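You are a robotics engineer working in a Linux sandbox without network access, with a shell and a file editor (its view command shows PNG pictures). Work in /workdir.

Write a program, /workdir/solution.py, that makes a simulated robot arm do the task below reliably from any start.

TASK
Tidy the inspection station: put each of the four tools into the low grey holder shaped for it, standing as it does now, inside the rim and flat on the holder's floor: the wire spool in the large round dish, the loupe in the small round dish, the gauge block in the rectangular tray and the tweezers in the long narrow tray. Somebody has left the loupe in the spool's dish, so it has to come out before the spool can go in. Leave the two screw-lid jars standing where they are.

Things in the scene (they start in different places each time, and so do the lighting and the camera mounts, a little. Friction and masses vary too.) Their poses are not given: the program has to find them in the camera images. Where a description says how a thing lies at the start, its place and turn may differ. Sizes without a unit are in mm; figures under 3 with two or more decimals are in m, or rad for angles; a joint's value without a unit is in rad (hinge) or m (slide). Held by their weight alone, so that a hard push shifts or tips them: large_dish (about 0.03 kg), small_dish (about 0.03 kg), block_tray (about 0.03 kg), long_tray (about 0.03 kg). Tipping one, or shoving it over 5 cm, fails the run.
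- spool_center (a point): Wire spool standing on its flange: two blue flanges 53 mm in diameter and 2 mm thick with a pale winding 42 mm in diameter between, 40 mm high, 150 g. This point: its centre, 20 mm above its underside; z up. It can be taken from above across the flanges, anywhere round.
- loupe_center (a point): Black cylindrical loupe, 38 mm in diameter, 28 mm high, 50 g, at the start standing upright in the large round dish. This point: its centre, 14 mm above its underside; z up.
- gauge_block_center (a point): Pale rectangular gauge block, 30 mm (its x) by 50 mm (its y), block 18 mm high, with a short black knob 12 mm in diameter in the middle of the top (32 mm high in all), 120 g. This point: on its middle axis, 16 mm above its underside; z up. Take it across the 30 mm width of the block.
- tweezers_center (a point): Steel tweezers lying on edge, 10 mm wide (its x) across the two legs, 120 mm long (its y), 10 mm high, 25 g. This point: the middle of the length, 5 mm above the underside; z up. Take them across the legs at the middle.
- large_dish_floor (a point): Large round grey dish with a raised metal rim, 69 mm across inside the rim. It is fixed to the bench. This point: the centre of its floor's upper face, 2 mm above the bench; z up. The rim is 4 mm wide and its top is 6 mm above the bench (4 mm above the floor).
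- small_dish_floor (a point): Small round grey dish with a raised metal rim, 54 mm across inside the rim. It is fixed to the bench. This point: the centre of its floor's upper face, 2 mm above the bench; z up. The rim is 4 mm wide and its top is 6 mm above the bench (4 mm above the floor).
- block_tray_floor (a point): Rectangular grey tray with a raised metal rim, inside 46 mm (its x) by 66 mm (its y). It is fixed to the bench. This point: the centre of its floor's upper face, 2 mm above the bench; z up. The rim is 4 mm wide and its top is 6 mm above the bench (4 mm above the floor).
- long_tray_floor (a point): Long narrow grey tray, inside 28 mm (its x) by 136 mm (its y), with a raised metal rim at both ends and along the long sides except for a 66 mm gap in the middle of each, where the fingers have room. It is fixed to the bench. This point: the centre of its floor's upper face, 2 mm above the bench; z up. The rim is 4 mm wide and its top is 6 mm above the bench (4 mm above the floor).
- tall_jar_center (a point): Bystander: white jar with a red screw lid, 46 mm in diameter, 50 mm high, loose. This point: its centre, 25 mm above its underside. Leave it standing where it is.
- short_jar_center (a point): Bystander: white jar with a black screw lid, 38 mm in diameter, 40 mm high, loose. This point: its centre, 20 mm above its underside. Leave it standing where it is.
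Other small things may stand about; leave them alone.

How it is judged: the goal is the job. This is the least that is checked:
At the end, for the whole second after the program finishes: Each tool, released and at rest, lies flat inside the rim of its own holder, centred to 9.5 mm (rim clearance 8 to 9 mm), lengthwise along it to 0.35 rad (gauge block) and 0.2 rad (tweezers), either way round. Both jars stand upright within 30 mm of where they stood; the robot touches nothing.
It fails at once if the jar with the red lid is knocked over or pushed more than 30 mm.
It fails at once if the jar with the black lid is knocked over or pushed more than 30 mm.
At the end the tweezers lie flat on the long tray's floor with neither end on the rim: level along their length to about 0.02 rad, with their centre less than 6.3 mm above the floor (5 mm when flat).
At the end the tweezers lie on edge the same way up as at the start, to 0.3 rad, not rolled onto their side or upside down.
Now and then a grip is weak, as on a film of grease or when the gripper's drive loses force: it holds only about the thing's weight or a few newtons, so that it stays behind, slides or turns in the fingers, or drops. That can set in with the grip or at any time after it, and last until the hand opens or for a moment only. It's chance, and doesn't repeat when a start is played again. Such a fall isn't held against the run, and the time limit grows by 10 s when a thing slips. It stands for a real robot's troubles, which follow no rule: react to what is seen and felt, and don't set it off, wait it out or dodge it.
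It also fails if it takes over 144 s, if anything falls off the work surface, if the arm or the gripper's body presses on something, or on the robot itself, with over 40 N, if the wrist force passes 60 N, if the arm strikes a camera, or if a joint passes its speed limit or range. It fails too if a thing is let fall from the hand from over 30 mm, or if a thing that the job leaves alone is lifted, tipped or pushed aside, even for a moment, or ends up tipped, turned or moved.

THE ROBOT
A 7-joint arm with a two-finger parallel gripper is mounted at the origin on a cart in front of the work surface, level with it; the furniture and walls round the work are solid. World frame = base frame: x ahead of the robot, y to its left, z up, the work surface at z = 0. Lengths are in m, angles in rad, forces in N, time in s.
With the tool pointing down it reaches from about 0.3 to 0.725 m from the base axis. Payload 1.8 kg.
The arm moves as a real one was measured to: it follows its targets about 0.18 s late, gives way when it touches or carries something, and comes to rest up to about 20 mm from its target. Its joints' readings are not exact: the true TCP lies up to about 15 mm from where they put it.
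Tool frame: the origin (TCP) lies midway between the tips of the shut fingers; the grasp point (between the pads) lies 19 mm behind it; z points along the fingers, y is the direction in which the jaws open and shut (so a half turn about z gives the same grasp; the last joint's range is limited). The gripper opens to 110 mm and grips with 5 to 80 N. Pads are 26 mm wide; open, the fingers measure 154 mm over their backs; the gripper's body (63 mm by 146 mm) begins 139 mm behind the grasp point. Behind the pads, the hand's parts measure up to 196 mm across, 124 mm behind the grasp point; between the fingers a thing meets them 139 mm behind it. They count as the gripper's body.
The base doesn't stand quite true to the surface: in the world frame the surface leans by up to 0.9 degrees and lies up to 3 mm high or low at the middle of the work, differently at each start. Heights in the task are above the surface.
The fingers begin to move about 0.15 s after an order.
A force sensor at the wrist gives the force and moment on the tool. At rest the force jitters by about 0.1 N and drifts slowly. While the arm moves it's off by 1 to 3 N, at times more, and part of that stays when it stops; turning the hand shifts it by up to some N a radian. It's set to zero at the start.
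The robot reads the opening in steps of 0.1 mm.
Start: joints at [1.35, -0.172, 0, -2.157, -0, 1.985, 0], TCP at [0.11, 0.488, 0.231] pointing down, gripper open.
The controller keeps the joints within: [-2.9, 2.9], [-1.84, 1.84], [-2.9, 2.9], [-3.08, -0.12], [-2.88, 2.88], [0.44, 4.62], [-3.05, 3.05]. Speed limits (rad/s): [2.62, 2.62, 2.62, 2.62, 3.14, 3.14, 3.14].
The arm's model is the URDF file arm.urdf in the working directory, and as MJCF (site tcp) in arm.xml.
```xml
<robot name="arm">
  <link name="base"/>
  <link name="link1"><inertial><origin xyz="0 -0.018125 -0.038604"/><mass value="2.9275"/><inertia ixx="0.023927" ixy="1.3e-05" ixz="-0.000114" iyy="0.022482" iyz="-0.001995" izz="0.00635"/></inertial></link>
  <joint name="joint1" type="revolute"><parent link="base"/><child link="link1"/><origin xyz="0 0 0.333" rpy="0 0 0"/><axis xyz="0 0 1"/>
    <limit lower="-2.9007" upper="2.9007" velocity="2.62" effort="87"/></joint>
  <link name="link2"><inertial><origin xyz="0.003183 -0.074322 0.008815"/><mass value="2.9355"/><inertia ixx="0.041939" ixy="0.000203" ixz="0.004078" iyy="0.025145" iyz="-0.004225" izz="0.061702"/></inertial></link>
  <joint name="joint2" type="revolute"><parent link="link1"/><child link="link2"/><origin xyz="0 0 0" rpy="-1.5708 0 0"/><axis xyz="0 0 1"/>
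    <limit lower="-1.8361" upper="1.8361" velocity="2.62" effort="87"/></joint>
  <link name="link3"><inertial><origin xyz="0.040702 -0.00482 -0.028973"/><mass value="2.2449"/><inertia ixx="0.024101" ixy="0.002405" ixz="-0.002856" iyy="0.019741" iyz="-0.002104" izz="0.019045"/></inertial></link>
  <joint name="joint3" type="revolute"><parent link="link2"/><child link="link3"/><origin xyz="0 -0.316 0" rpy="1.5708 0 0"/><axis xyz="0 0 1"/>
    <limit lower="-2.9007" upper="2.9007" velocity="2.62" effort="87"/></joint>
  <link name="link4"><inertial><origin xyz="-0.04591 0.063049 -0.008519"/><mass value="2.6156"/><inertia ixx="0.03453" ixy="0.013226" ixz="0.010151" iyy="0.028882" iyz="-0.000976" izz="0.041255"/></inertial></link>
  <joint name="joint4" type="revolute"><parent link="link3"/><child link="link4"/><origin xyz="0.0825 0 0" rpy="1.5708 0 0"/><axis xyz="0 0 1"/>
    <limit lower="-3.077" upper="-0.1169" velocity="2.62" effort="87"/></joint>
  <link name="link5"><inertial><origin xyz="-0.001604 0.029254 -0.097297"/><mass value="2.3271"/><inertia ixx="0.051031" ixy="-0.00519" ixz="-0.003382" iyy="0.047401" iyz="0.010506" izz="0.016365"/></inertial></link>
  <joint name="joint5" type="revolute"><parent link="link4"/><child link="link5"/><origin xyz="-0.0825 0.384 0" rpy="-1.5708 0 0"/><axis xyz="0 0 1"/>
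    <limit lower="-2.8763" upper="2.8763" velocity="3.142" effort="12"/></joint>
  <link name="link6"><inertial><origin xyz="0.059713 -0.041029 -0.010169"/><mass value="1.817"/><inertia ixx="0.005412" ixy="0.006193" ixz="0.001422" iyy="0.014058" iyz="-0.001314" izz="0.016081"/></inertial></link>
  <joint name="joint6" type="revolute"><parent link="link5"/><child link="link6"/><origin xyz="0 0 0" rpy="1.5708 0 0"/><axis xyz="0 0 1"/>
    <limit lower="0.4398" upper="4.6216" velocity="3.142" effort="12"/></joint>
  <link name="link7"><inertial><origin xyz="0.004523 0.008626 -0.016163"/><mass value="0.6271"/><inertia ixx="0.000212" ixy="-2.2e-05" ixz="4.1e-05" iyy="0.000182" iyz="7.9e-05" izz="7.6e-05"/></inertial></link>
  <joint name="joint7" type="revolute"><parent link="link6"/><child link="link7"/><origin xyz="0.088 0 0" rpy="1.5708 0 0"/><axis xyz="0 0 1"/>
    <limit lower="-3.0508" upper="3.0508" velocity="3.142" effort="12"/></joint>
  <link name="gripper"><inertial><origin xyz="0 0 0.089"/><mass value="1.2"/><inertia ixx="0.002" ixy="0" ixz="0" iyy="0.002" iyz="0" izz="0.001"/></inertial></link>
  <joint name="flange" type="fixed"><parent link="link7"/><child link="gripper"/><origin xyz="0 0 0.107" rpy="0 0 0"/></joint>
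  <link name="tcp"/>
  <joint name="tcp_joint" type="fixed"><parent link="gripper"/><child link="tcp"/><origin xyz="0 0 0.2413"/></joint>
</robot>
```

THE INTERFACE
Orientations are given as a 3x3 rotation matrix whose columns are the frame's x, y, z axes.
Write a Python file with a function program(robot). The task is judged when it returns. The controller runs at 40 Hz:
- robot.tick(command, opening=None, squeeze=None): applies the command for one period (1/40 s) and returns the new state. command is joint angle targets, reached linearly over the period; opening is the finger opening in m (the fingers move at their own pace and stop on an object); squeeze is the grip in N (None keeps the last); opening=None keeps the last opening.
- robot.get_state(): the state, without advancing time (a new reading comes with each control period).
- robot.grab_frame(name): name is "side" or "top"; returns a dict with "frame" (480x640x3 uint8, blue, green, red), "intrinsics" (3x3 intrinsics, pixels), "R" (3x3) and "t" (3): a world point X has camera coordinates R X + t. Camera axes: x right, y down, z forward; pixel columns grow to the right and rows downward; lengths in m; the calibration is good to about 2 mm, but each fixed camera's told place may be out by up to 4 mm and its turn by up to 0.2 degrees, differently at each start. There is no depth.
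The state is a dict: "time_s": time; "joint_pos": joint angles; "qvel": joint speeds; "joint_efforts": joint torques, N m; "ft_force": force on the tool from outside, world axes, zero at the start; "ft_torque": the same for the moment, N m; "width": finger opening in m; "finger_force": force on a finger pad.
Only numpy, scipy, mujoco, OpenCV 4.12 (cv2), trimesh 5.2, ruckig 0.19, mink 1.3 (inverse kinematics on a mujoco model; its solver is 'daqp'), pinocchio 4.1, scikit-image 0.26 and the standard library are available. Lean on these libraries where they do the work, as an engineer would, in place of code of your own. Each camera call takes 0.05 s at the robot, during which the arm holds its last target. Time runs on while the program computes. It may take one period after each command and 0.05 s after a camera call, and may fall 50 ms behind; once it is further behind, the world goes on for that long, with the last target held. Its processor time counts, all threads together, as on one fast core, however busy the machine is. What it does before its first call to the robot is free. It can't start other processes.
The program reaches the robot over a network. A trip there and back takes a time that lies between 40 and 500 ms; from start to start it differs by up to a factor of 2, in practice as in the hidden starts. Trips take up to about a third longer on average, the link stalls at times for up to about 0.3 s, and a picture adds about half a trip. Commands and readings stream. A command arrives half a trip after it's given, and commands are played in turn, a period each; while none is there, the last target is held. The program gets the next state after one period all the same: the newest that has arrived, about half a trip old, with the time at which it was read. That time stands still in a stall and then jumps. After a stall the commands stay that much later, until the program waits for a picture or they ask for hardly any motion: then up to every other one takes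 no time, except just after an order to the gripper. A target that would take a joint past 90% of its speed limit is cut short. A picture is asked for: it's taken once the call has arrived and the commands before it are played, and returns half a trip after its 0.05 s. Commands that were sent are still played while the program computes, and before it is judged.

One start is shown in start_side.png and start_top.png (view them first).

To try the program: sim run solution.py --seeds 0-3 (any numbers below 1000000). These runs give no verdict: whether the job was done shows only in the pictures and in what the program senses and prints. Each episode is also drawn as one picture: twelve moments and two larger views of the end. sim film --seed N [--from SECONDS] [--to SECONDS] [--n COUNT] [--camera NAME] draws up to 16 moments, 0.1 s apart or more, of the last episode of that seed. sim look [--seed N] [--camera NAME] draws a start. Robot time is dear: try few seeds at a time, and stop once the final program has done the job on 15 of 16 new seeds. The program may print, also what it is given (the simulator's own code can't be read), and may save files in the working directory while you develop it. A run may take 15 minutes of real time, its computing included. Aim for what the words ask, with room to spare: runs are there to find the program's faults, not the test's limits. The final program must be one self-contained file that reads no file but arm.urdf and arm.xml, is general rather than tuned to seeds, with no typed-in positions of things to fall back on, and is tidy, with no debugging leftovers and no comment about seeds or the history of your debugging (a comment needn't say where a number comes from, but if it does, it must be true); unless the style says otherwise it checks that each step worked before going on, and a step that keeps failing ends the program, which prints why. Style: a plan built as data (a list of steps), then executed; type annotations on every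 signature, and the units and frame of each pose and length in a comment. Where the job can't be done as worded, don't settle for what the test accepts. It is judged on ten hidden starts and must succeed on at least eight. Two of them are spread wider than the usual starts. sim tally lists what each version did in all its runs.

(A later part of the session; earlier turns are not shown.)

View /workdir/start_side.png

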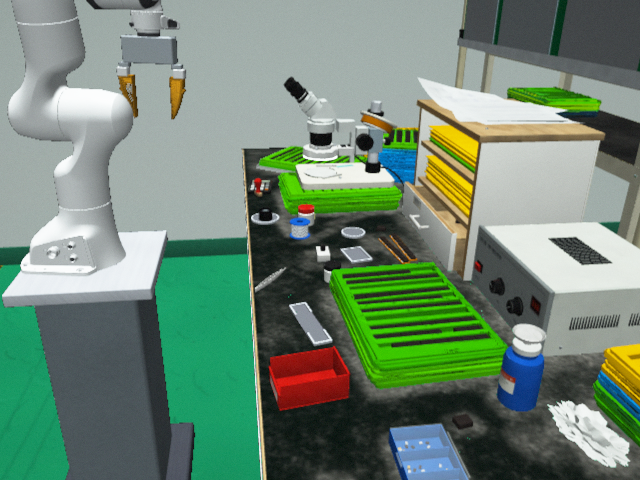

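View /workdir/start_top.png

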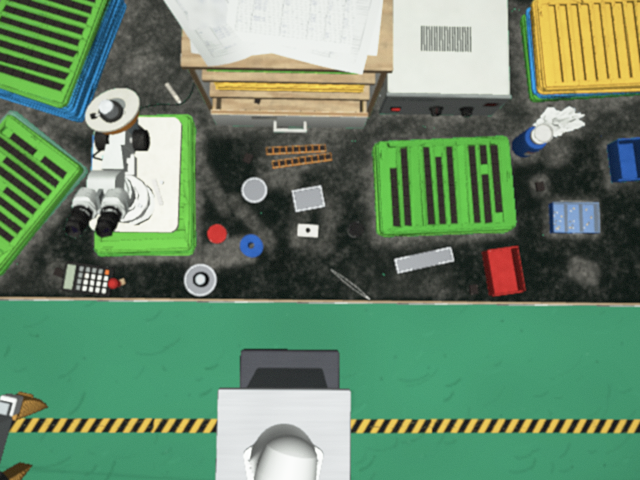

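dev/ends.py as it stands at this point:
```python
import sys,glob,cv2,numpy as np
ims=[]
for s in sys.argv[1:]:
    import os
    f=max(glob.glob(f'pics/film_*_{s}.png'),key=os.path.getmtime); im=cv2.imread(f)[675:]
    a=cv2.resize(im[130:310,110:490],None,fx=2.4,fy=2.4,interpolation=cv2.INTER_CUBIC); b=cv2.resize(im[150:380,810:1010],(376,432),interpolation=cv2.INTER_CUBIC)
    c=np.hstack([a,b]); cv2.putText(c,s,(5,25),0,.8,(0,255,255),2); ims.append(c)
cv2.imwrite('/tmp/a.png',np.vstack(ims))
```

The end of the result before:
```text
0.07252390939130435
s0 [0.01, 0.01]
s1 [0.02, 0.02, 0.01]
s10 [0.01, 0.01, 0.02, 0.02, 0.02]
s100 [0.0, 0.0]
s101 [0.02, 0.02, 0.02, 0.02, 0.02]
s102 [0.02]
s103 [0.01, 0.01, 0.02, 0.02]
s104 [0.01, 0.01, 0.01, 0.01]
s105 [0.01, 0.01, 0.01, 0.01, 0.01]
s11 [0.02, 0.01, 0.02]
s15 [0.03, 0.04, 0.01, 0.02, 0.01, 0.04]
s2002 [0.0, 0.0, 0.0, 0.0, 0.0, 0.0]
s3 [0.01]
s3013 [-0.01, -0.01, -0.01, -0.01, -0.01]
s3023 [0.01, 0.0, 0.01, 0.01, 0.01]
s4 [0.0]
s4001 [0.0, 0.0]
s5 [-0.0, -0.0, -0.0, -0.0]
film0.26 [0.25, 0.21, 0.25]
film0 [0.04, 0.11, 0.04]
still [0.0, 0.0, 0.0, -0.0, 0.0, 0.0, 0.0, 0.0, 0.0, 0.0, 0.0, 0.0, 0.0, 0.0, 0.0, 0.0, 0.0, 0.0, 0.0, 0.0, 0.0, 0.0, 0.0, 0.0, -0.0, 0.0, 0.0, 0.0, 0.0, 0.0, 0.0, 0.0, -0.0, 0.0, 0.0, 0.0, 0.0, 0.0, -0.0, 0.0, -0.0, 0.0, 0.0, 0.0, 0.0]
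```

```bash
cd /workdir && awk 'length>120' solution.py | wc -l; md5sum solution.py; sim run solution.py --seeds 5000-5005 | tee dev/final3.log | sed 's/(forces smoothed.*limit)//' | grep -v "drawn\|printed"; python dev/ends.py 5000 5001 5002 5003 5004 5005
```

View /tmp/a.png

```text
0
67638ef6515a1d9d2e7442c63d8ec7a4  solution.py
seed 5000: ran (104.43 s, 4.03 s of it while the program computed)
  peaks : {'wrist_N': 7.35, 'joint_speed': 0.53}
    19.4 s: could not put the gauge block into the block tray: the grip is weak, 5.9 N
    30.2 s: could not put the gauge block into the block tray: the grip is weak, 6.6 N
    70.7 s: could not put the spool into the large dish: the grip is weak, 4.0 N
    Done. Clear of the rims: tweezers 5.5 mm, gauge block 5.3 mm, loupe 6.5 mm, spool 6.9 mm
seed 5001: ran (76.57 s, 3.12 s of it while the program computed)
  peaks : {'wrist_N': 8.09, 'joint_speed': 0.55}
    46.6 s: could not put the loupe into the small dish: the grip failed on the way
    Done. Clear of the rims: tweezers 7.4 mm, gauge block 6.9 mm, loupe 7.7 mm, spool 6.7 mm
seed 5002: ran (70.25 s, 2.54 s of it while the program computed)
  peaks : {'wrist_N': 7.67, 'joint_speed': 0.54}
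    Done. Clear of the rims: tweezers 7.8 mm, gauge block 6.4 mm, loupe 6.3 mm, spool 7.0 mm
seed 5003: ran (91.46 s, 3.4 s of it while the program computed)
  peaks : {'wrist_N': 8.29, 'joint_speed': 0.49}
    20.5 s: could not put the tweezers into the long tray: the grip failed on the way
    31.0 s: could not put the tweezers into the long tray: the grip is weak, 1.6 N
    Done. Clear of the rims: tweezers 7.2 mm, gauge block 7.0 mm, loupe 6.6 mm, spool 7.5 mm
seed 5004: ran (69.37 s, 2.99 s of it while the program computed)
  peaks : {'wrist_N': 7.69, 'joint_speed': 0.57}
    Done. Clear of the rims: tweezers 5.0 mm, gauge block 6.4 mm, loupe 6.4 mm, spool 7.5 mm
seed 5005: ran (74.54 s, 2.28 s of it while the program computed)
  peaks : {'wrist_N': 7.77, 'joint_speed': 0.64}
    Done. Clear of the rims: tweezers 4.3 mm, gauge block 7.4 mm, loupe 7.5 mm, spool 7.4 mm
6 run
```

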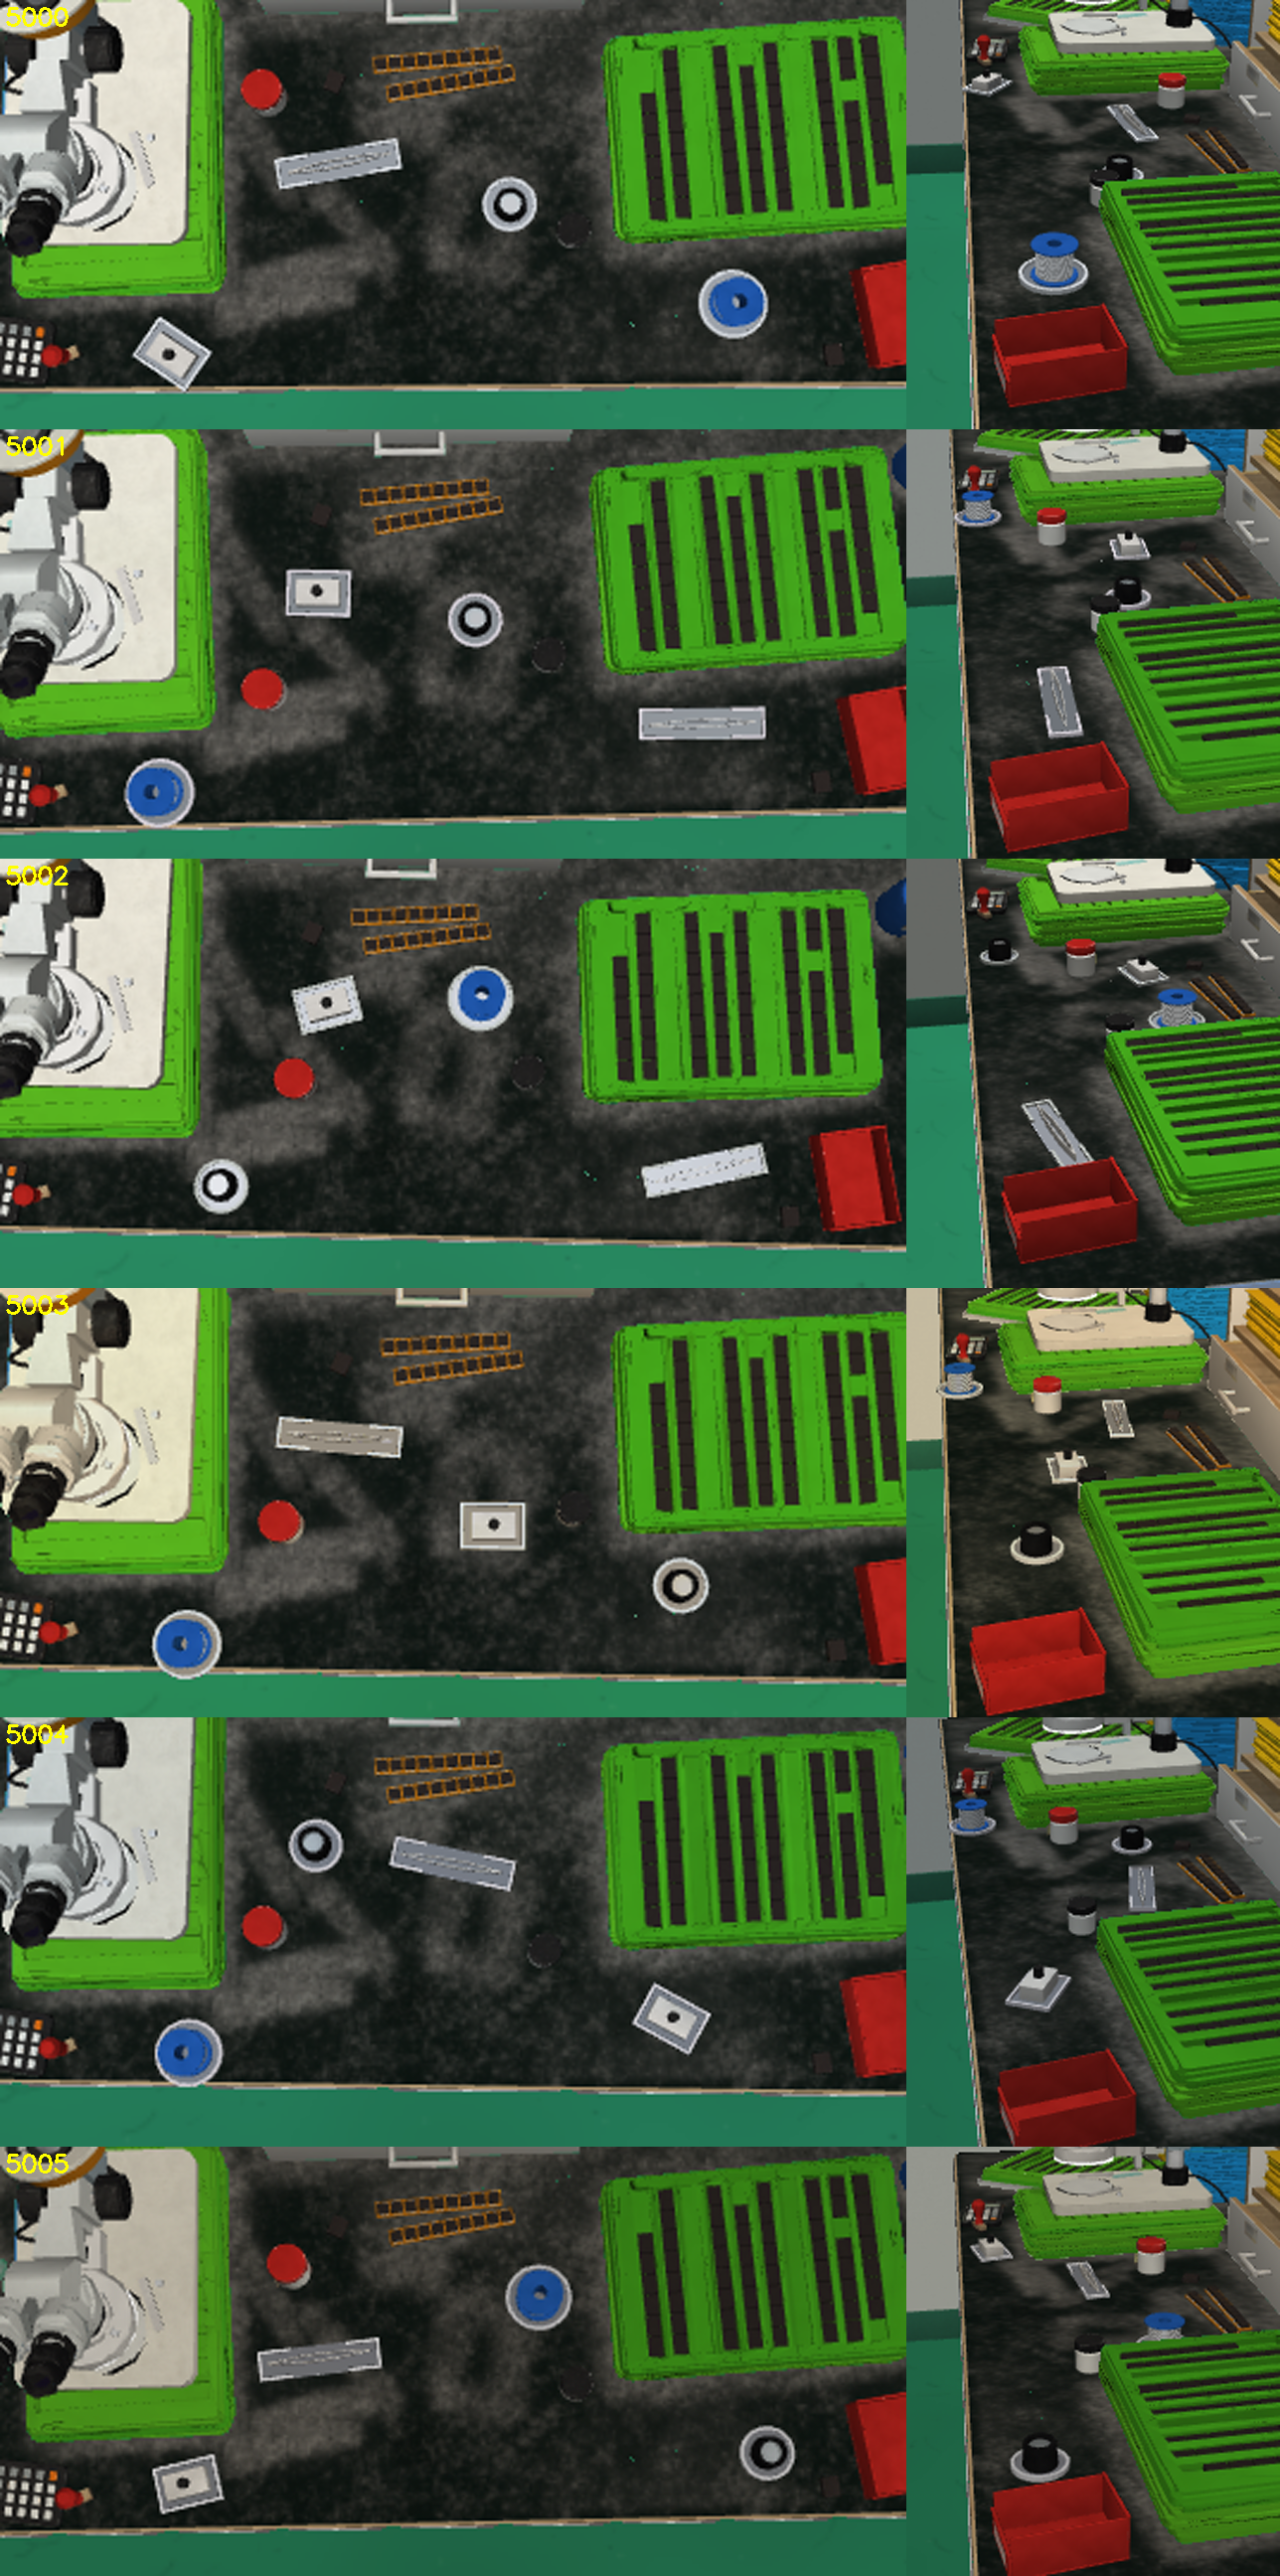

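```bash
cd /workdir && sim run solution.py --seeds 5006-5010 | tee -a dev/final3.log | sed 's/(forces smoothed.*limit)//' | grep -v "drawn\|printed"; python dev/ends.py 5006 5007 5008 5009 5010
```

View /tmp/a.png

```text
seed 5006: ran (71.22 s, 3.69 s of it while the program computed)
  peaks : {'wrist_N': 7.69, 'joint_speed': 0.53}
    Done. Clear of the rims: tweezers 3.9 mm, gauge block 6.6 mm, loupe 6.6 mm, spool 6.2 mm
seed 5007: ran (72.42 s, 3.33 s of it while the program computed)
  peaks : {'wrist_N': 7.83, 'joint_speed': 0.69}
    Done. Clear of the rims: tweezers 6.6 mm, gauge block 6.4 mm, loupe 7.6 mm, spool 4.7 mm
seed 5008: ran (67.18 s, 2.89 s of it while the program computed)
  peaks : {'wrist_N': 7.96, 'joint_speed': 0.6}
    Done. Clear of the rims: tweezers 6.2 mm, gauge block 7.3 mm, loupe 6.3 mm, spool 7.1 mm
seed 5009: ran (80.97 s, 3.13 s of it while the program computed)
  peaks : {'wrist_N': 7.92, 'joint_speed': 0.49}
    63.8 s: could not put the gauge block into the block tray: the grip is weak, 2.4 N
    Done. Clear of the rims: tweezers 3.7 mm, gauge block 6.8 mm, loupe 6.3 mm, spool 6.2 mm
seed 5010: ran (64.66 s, 2.48 s of it while the program computed)
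  peaks : {'wrist_N': 8.75, 'joint_speed': 0.66}
    Done. Clear of the rims: tweezers 4.6 mm, gauge block 6.2 mm, loupe 7.6 mm, spool 6.5 mm
5 run
```

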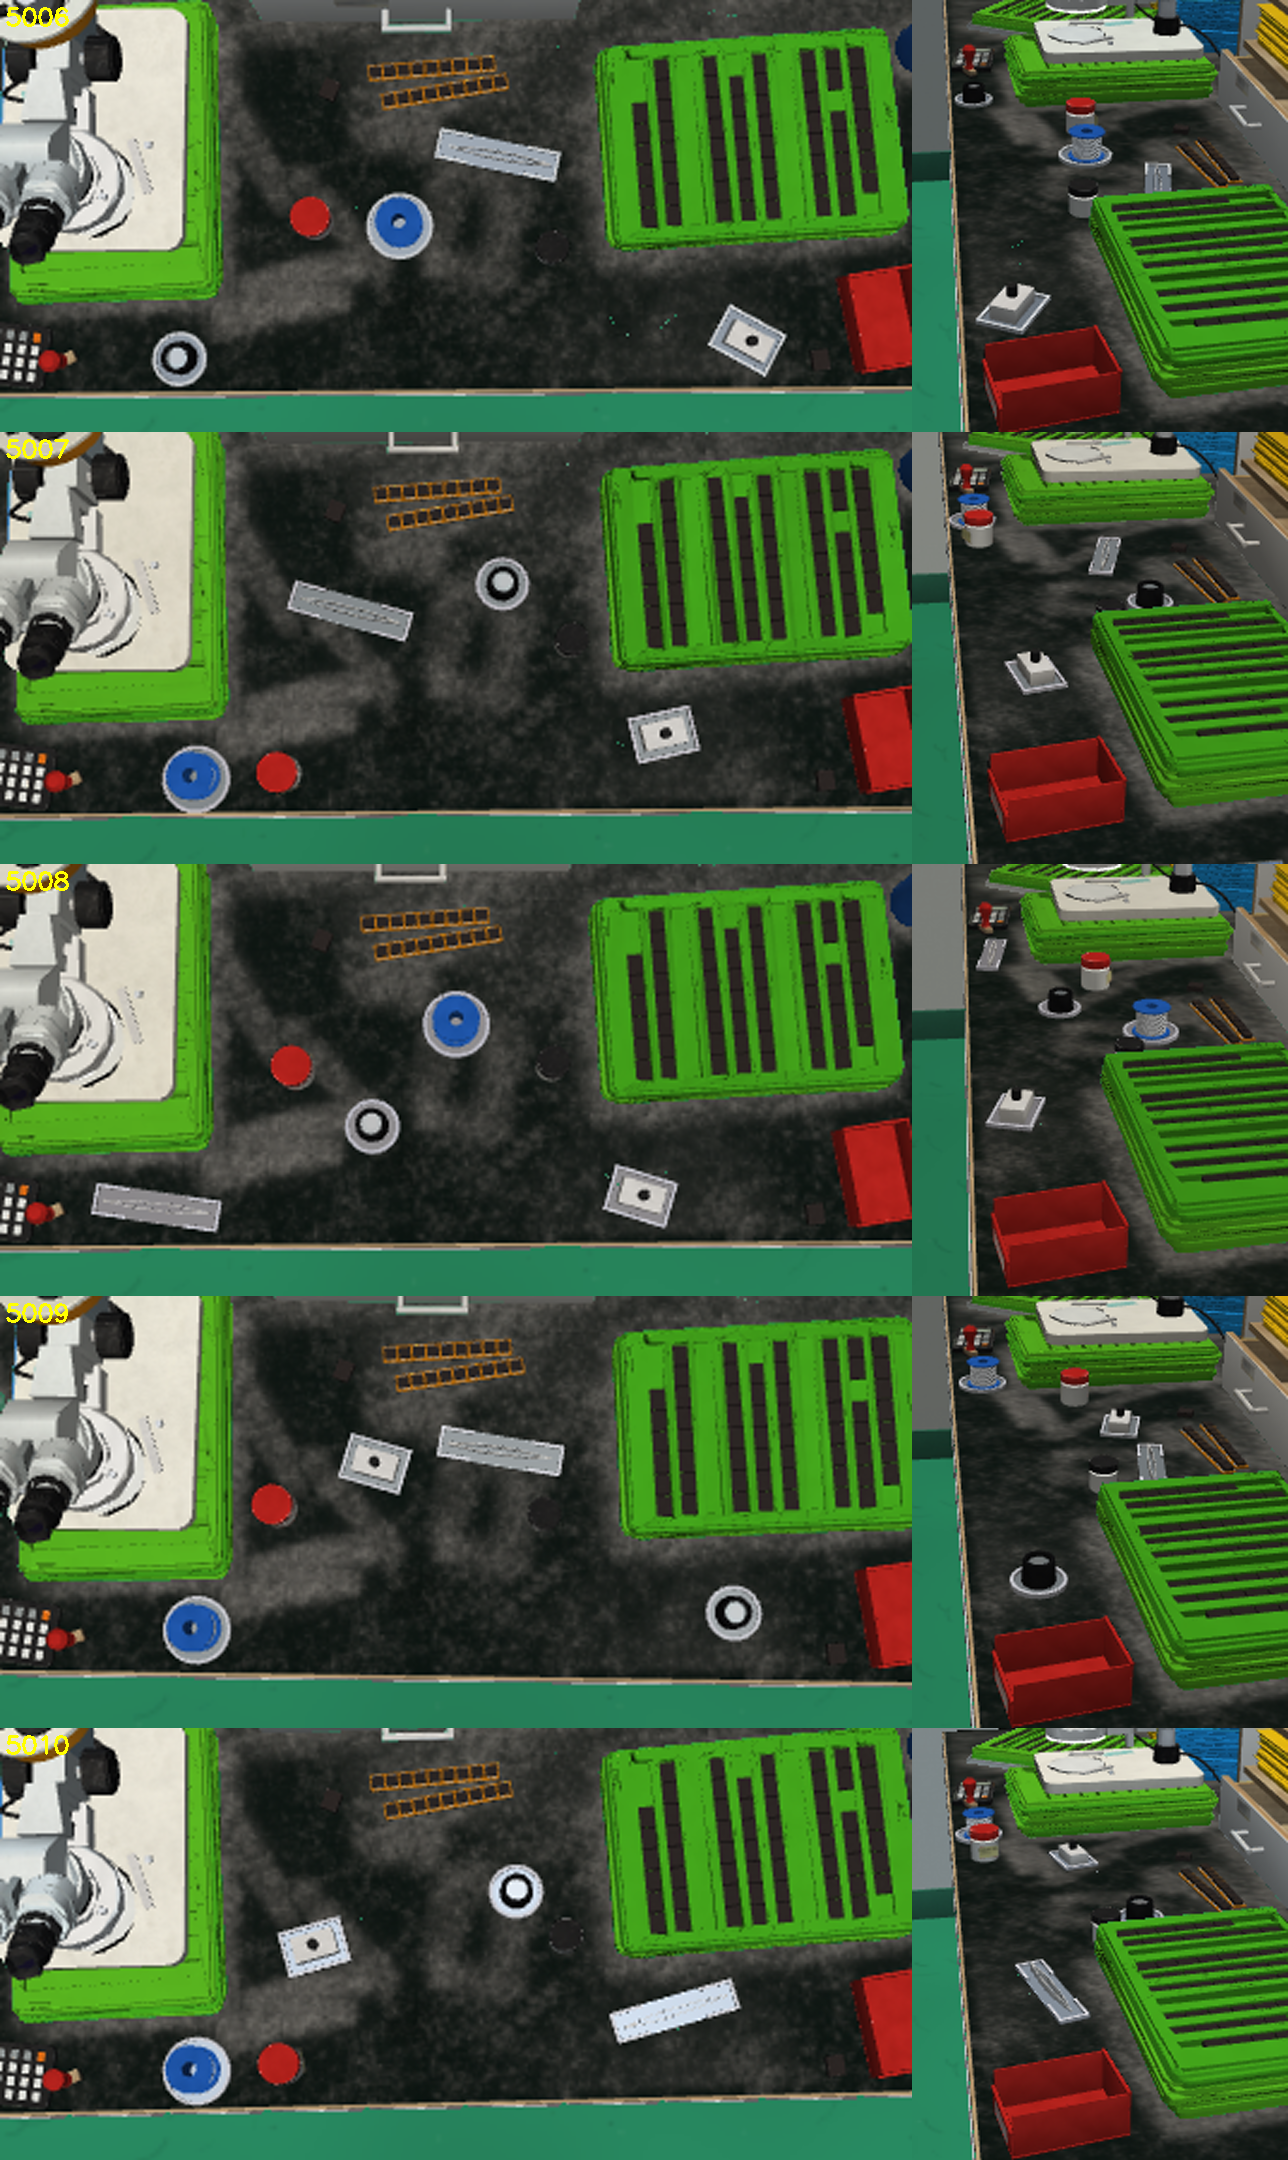

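```bash
cd /workdir && sim run solution.py --seeds 5011-5015 | tee -a dev/final3.log | sed 's/(forces smoothed.*limit)//' | grep -v "drawn\|printed"; python dev/ends.py 5011 5012 5013 5014 5015; md5sum solution.py; sim tally | tail -25
```

View /tmp/a.png

```text
seed 5011: ran (65.82 s, 2.62 s of it while the program computed)
  peaks : {'wrist_N': 8.2, 'joint_speed': 0.53}
    Done. Clear of the rims: tweezers 7.2 mm, gauge block 7.1 mm, loupe 7.3 mm, spool 7.3 mm
seed 5012: ran (68.23 s, 2.47 s of it while the program computed)
  peaks : {'wrist_N': 8.72, 'joint_speed': 0.75}
    Done. Clear of the rims: tweezers 7.1 mm, gauge block 7.1 mm, loupe 6.5 mm, spool 7.9 mm
seed 5013: ran (70.02 s, 3.39 s of it while the program computed)
  peaks : {'wrist_N': 7.32, 'joint_speed': 0.51}
    Done. Clear of the rims: tweezers 6.8 mm, gauge block 6.8 mm, loupe 7.2 mm, spool 6.7 mm
seed 5014: ran (71.18 s, 3.17 s of it while the program computed)
  peaks : {'wrist_N': 7.72, 'joint_speed': 0.52}
    Done. Clear of the rims: tweezers 6.9 mm, gauge block 5.6 mm, loupe 6.0 mm, spool 7.0 mm
seed 5015: ran (65.28 s, 2.32 s of it while the program computed)
  peaks : {'wrist_N': 8.22, 'joint_speed': 0.47}
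    Done. Clear of the rims: tweezers 7.6 mm, gauge block 6.0 mm, loupe 6.6 mm, spool 6.8 mm
5 run
67638ef6515a1d9d2e7442c63d8ec7a4  solution.py
versions 1-2: 46 runs
version 3, dev/e1.py: 1 runs, on seeds 0; peak wrist force 4 N, highest fall 0 mm, largest shift of a thing to be left alone 0 mm
version 4, dev/e2.py: 3 runs, on seeds 1-3; peak wrist force 9 N, highest fall 0 mm, largest shift of a thing to be left alone 0 mm
version 5, dev/traced.py: 1 runs, on seeds 0; peak wrist force 8 N, highest fall 0 mm, largest shift of a thing to be left alone 0 mm
version 6, dev/traced.py: 3 runs, on seeds 1-3; peak wrist force 8 N, highest fall 0 mm, largest shift of a thing to be left alone 0 mm
version 7, dev/traced.py: 4 runs, on seeds 2-5; peak wrist force 8 N, highest fall 0 mm, largest shift of a thing to be left alone 0 mm
version 8, dev/traced.py: 4 runs, on seeds 3,5,11,15; peak wrist force 14 N, highest fall 0 mm, largest shift of a thing to be left alone 0 mm
version 9, dev/traced.py: 2 runs, on seeds 6,10; peak wrist force 25 N, highest fall 18 mm, largest shift of a thing to be left alone 0 mm
version 10, dev/traced.py: 6 runs, on seeds 100-105; peak wrist force 8 N, highest fall 0 mm, largest shift of a thing to be left alone 0 mm
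version 11, solution.py: 6 runs, on seeds 2000-2005; peak wrist force 10 N, highest fall 0 mm, largest shift of a thing to be left alone 0 mm
version 12, dev/traced.py: 4 runs, on seeds 2002,3013,3023,4001; peak wrist force 8 N, highest fall 0 mm, largest shift of a thing to be left alone 0 mm
version 13, solution.py: 6 runs, on seeds 4000-4005; peak wrist force 9 N, highest fall 0 mm, largest shift of a thing to be left alone 0 mm
version 14, solution.py as it stands: 16 runs, on seeds 5000-5015; peak wrist force 9 N, highest fall 0 mm, largest shift of a thing to be left alone 0 mm
```

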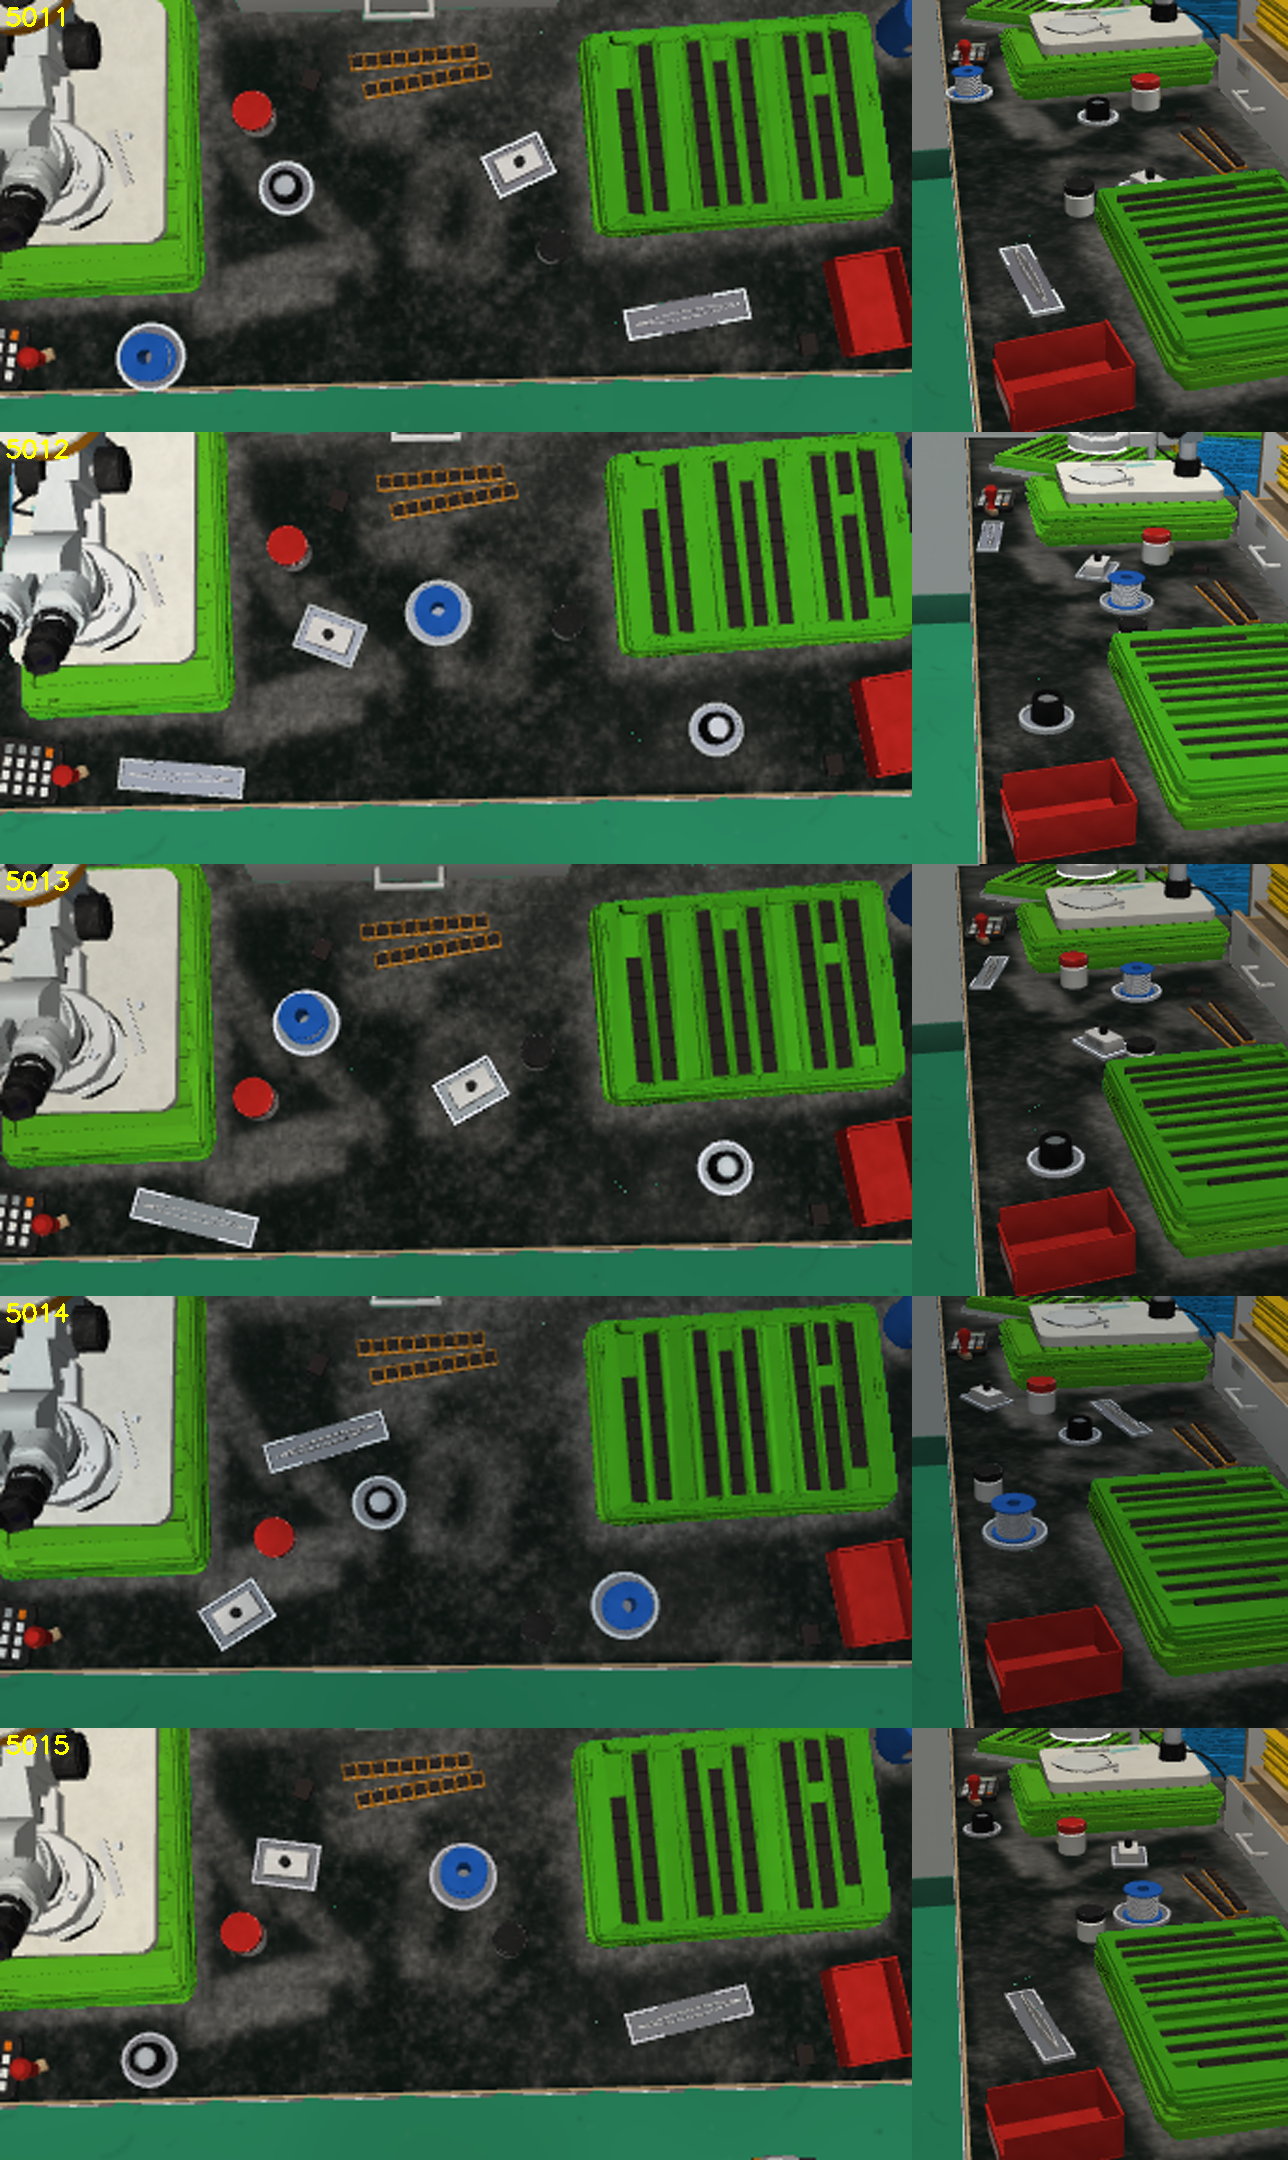

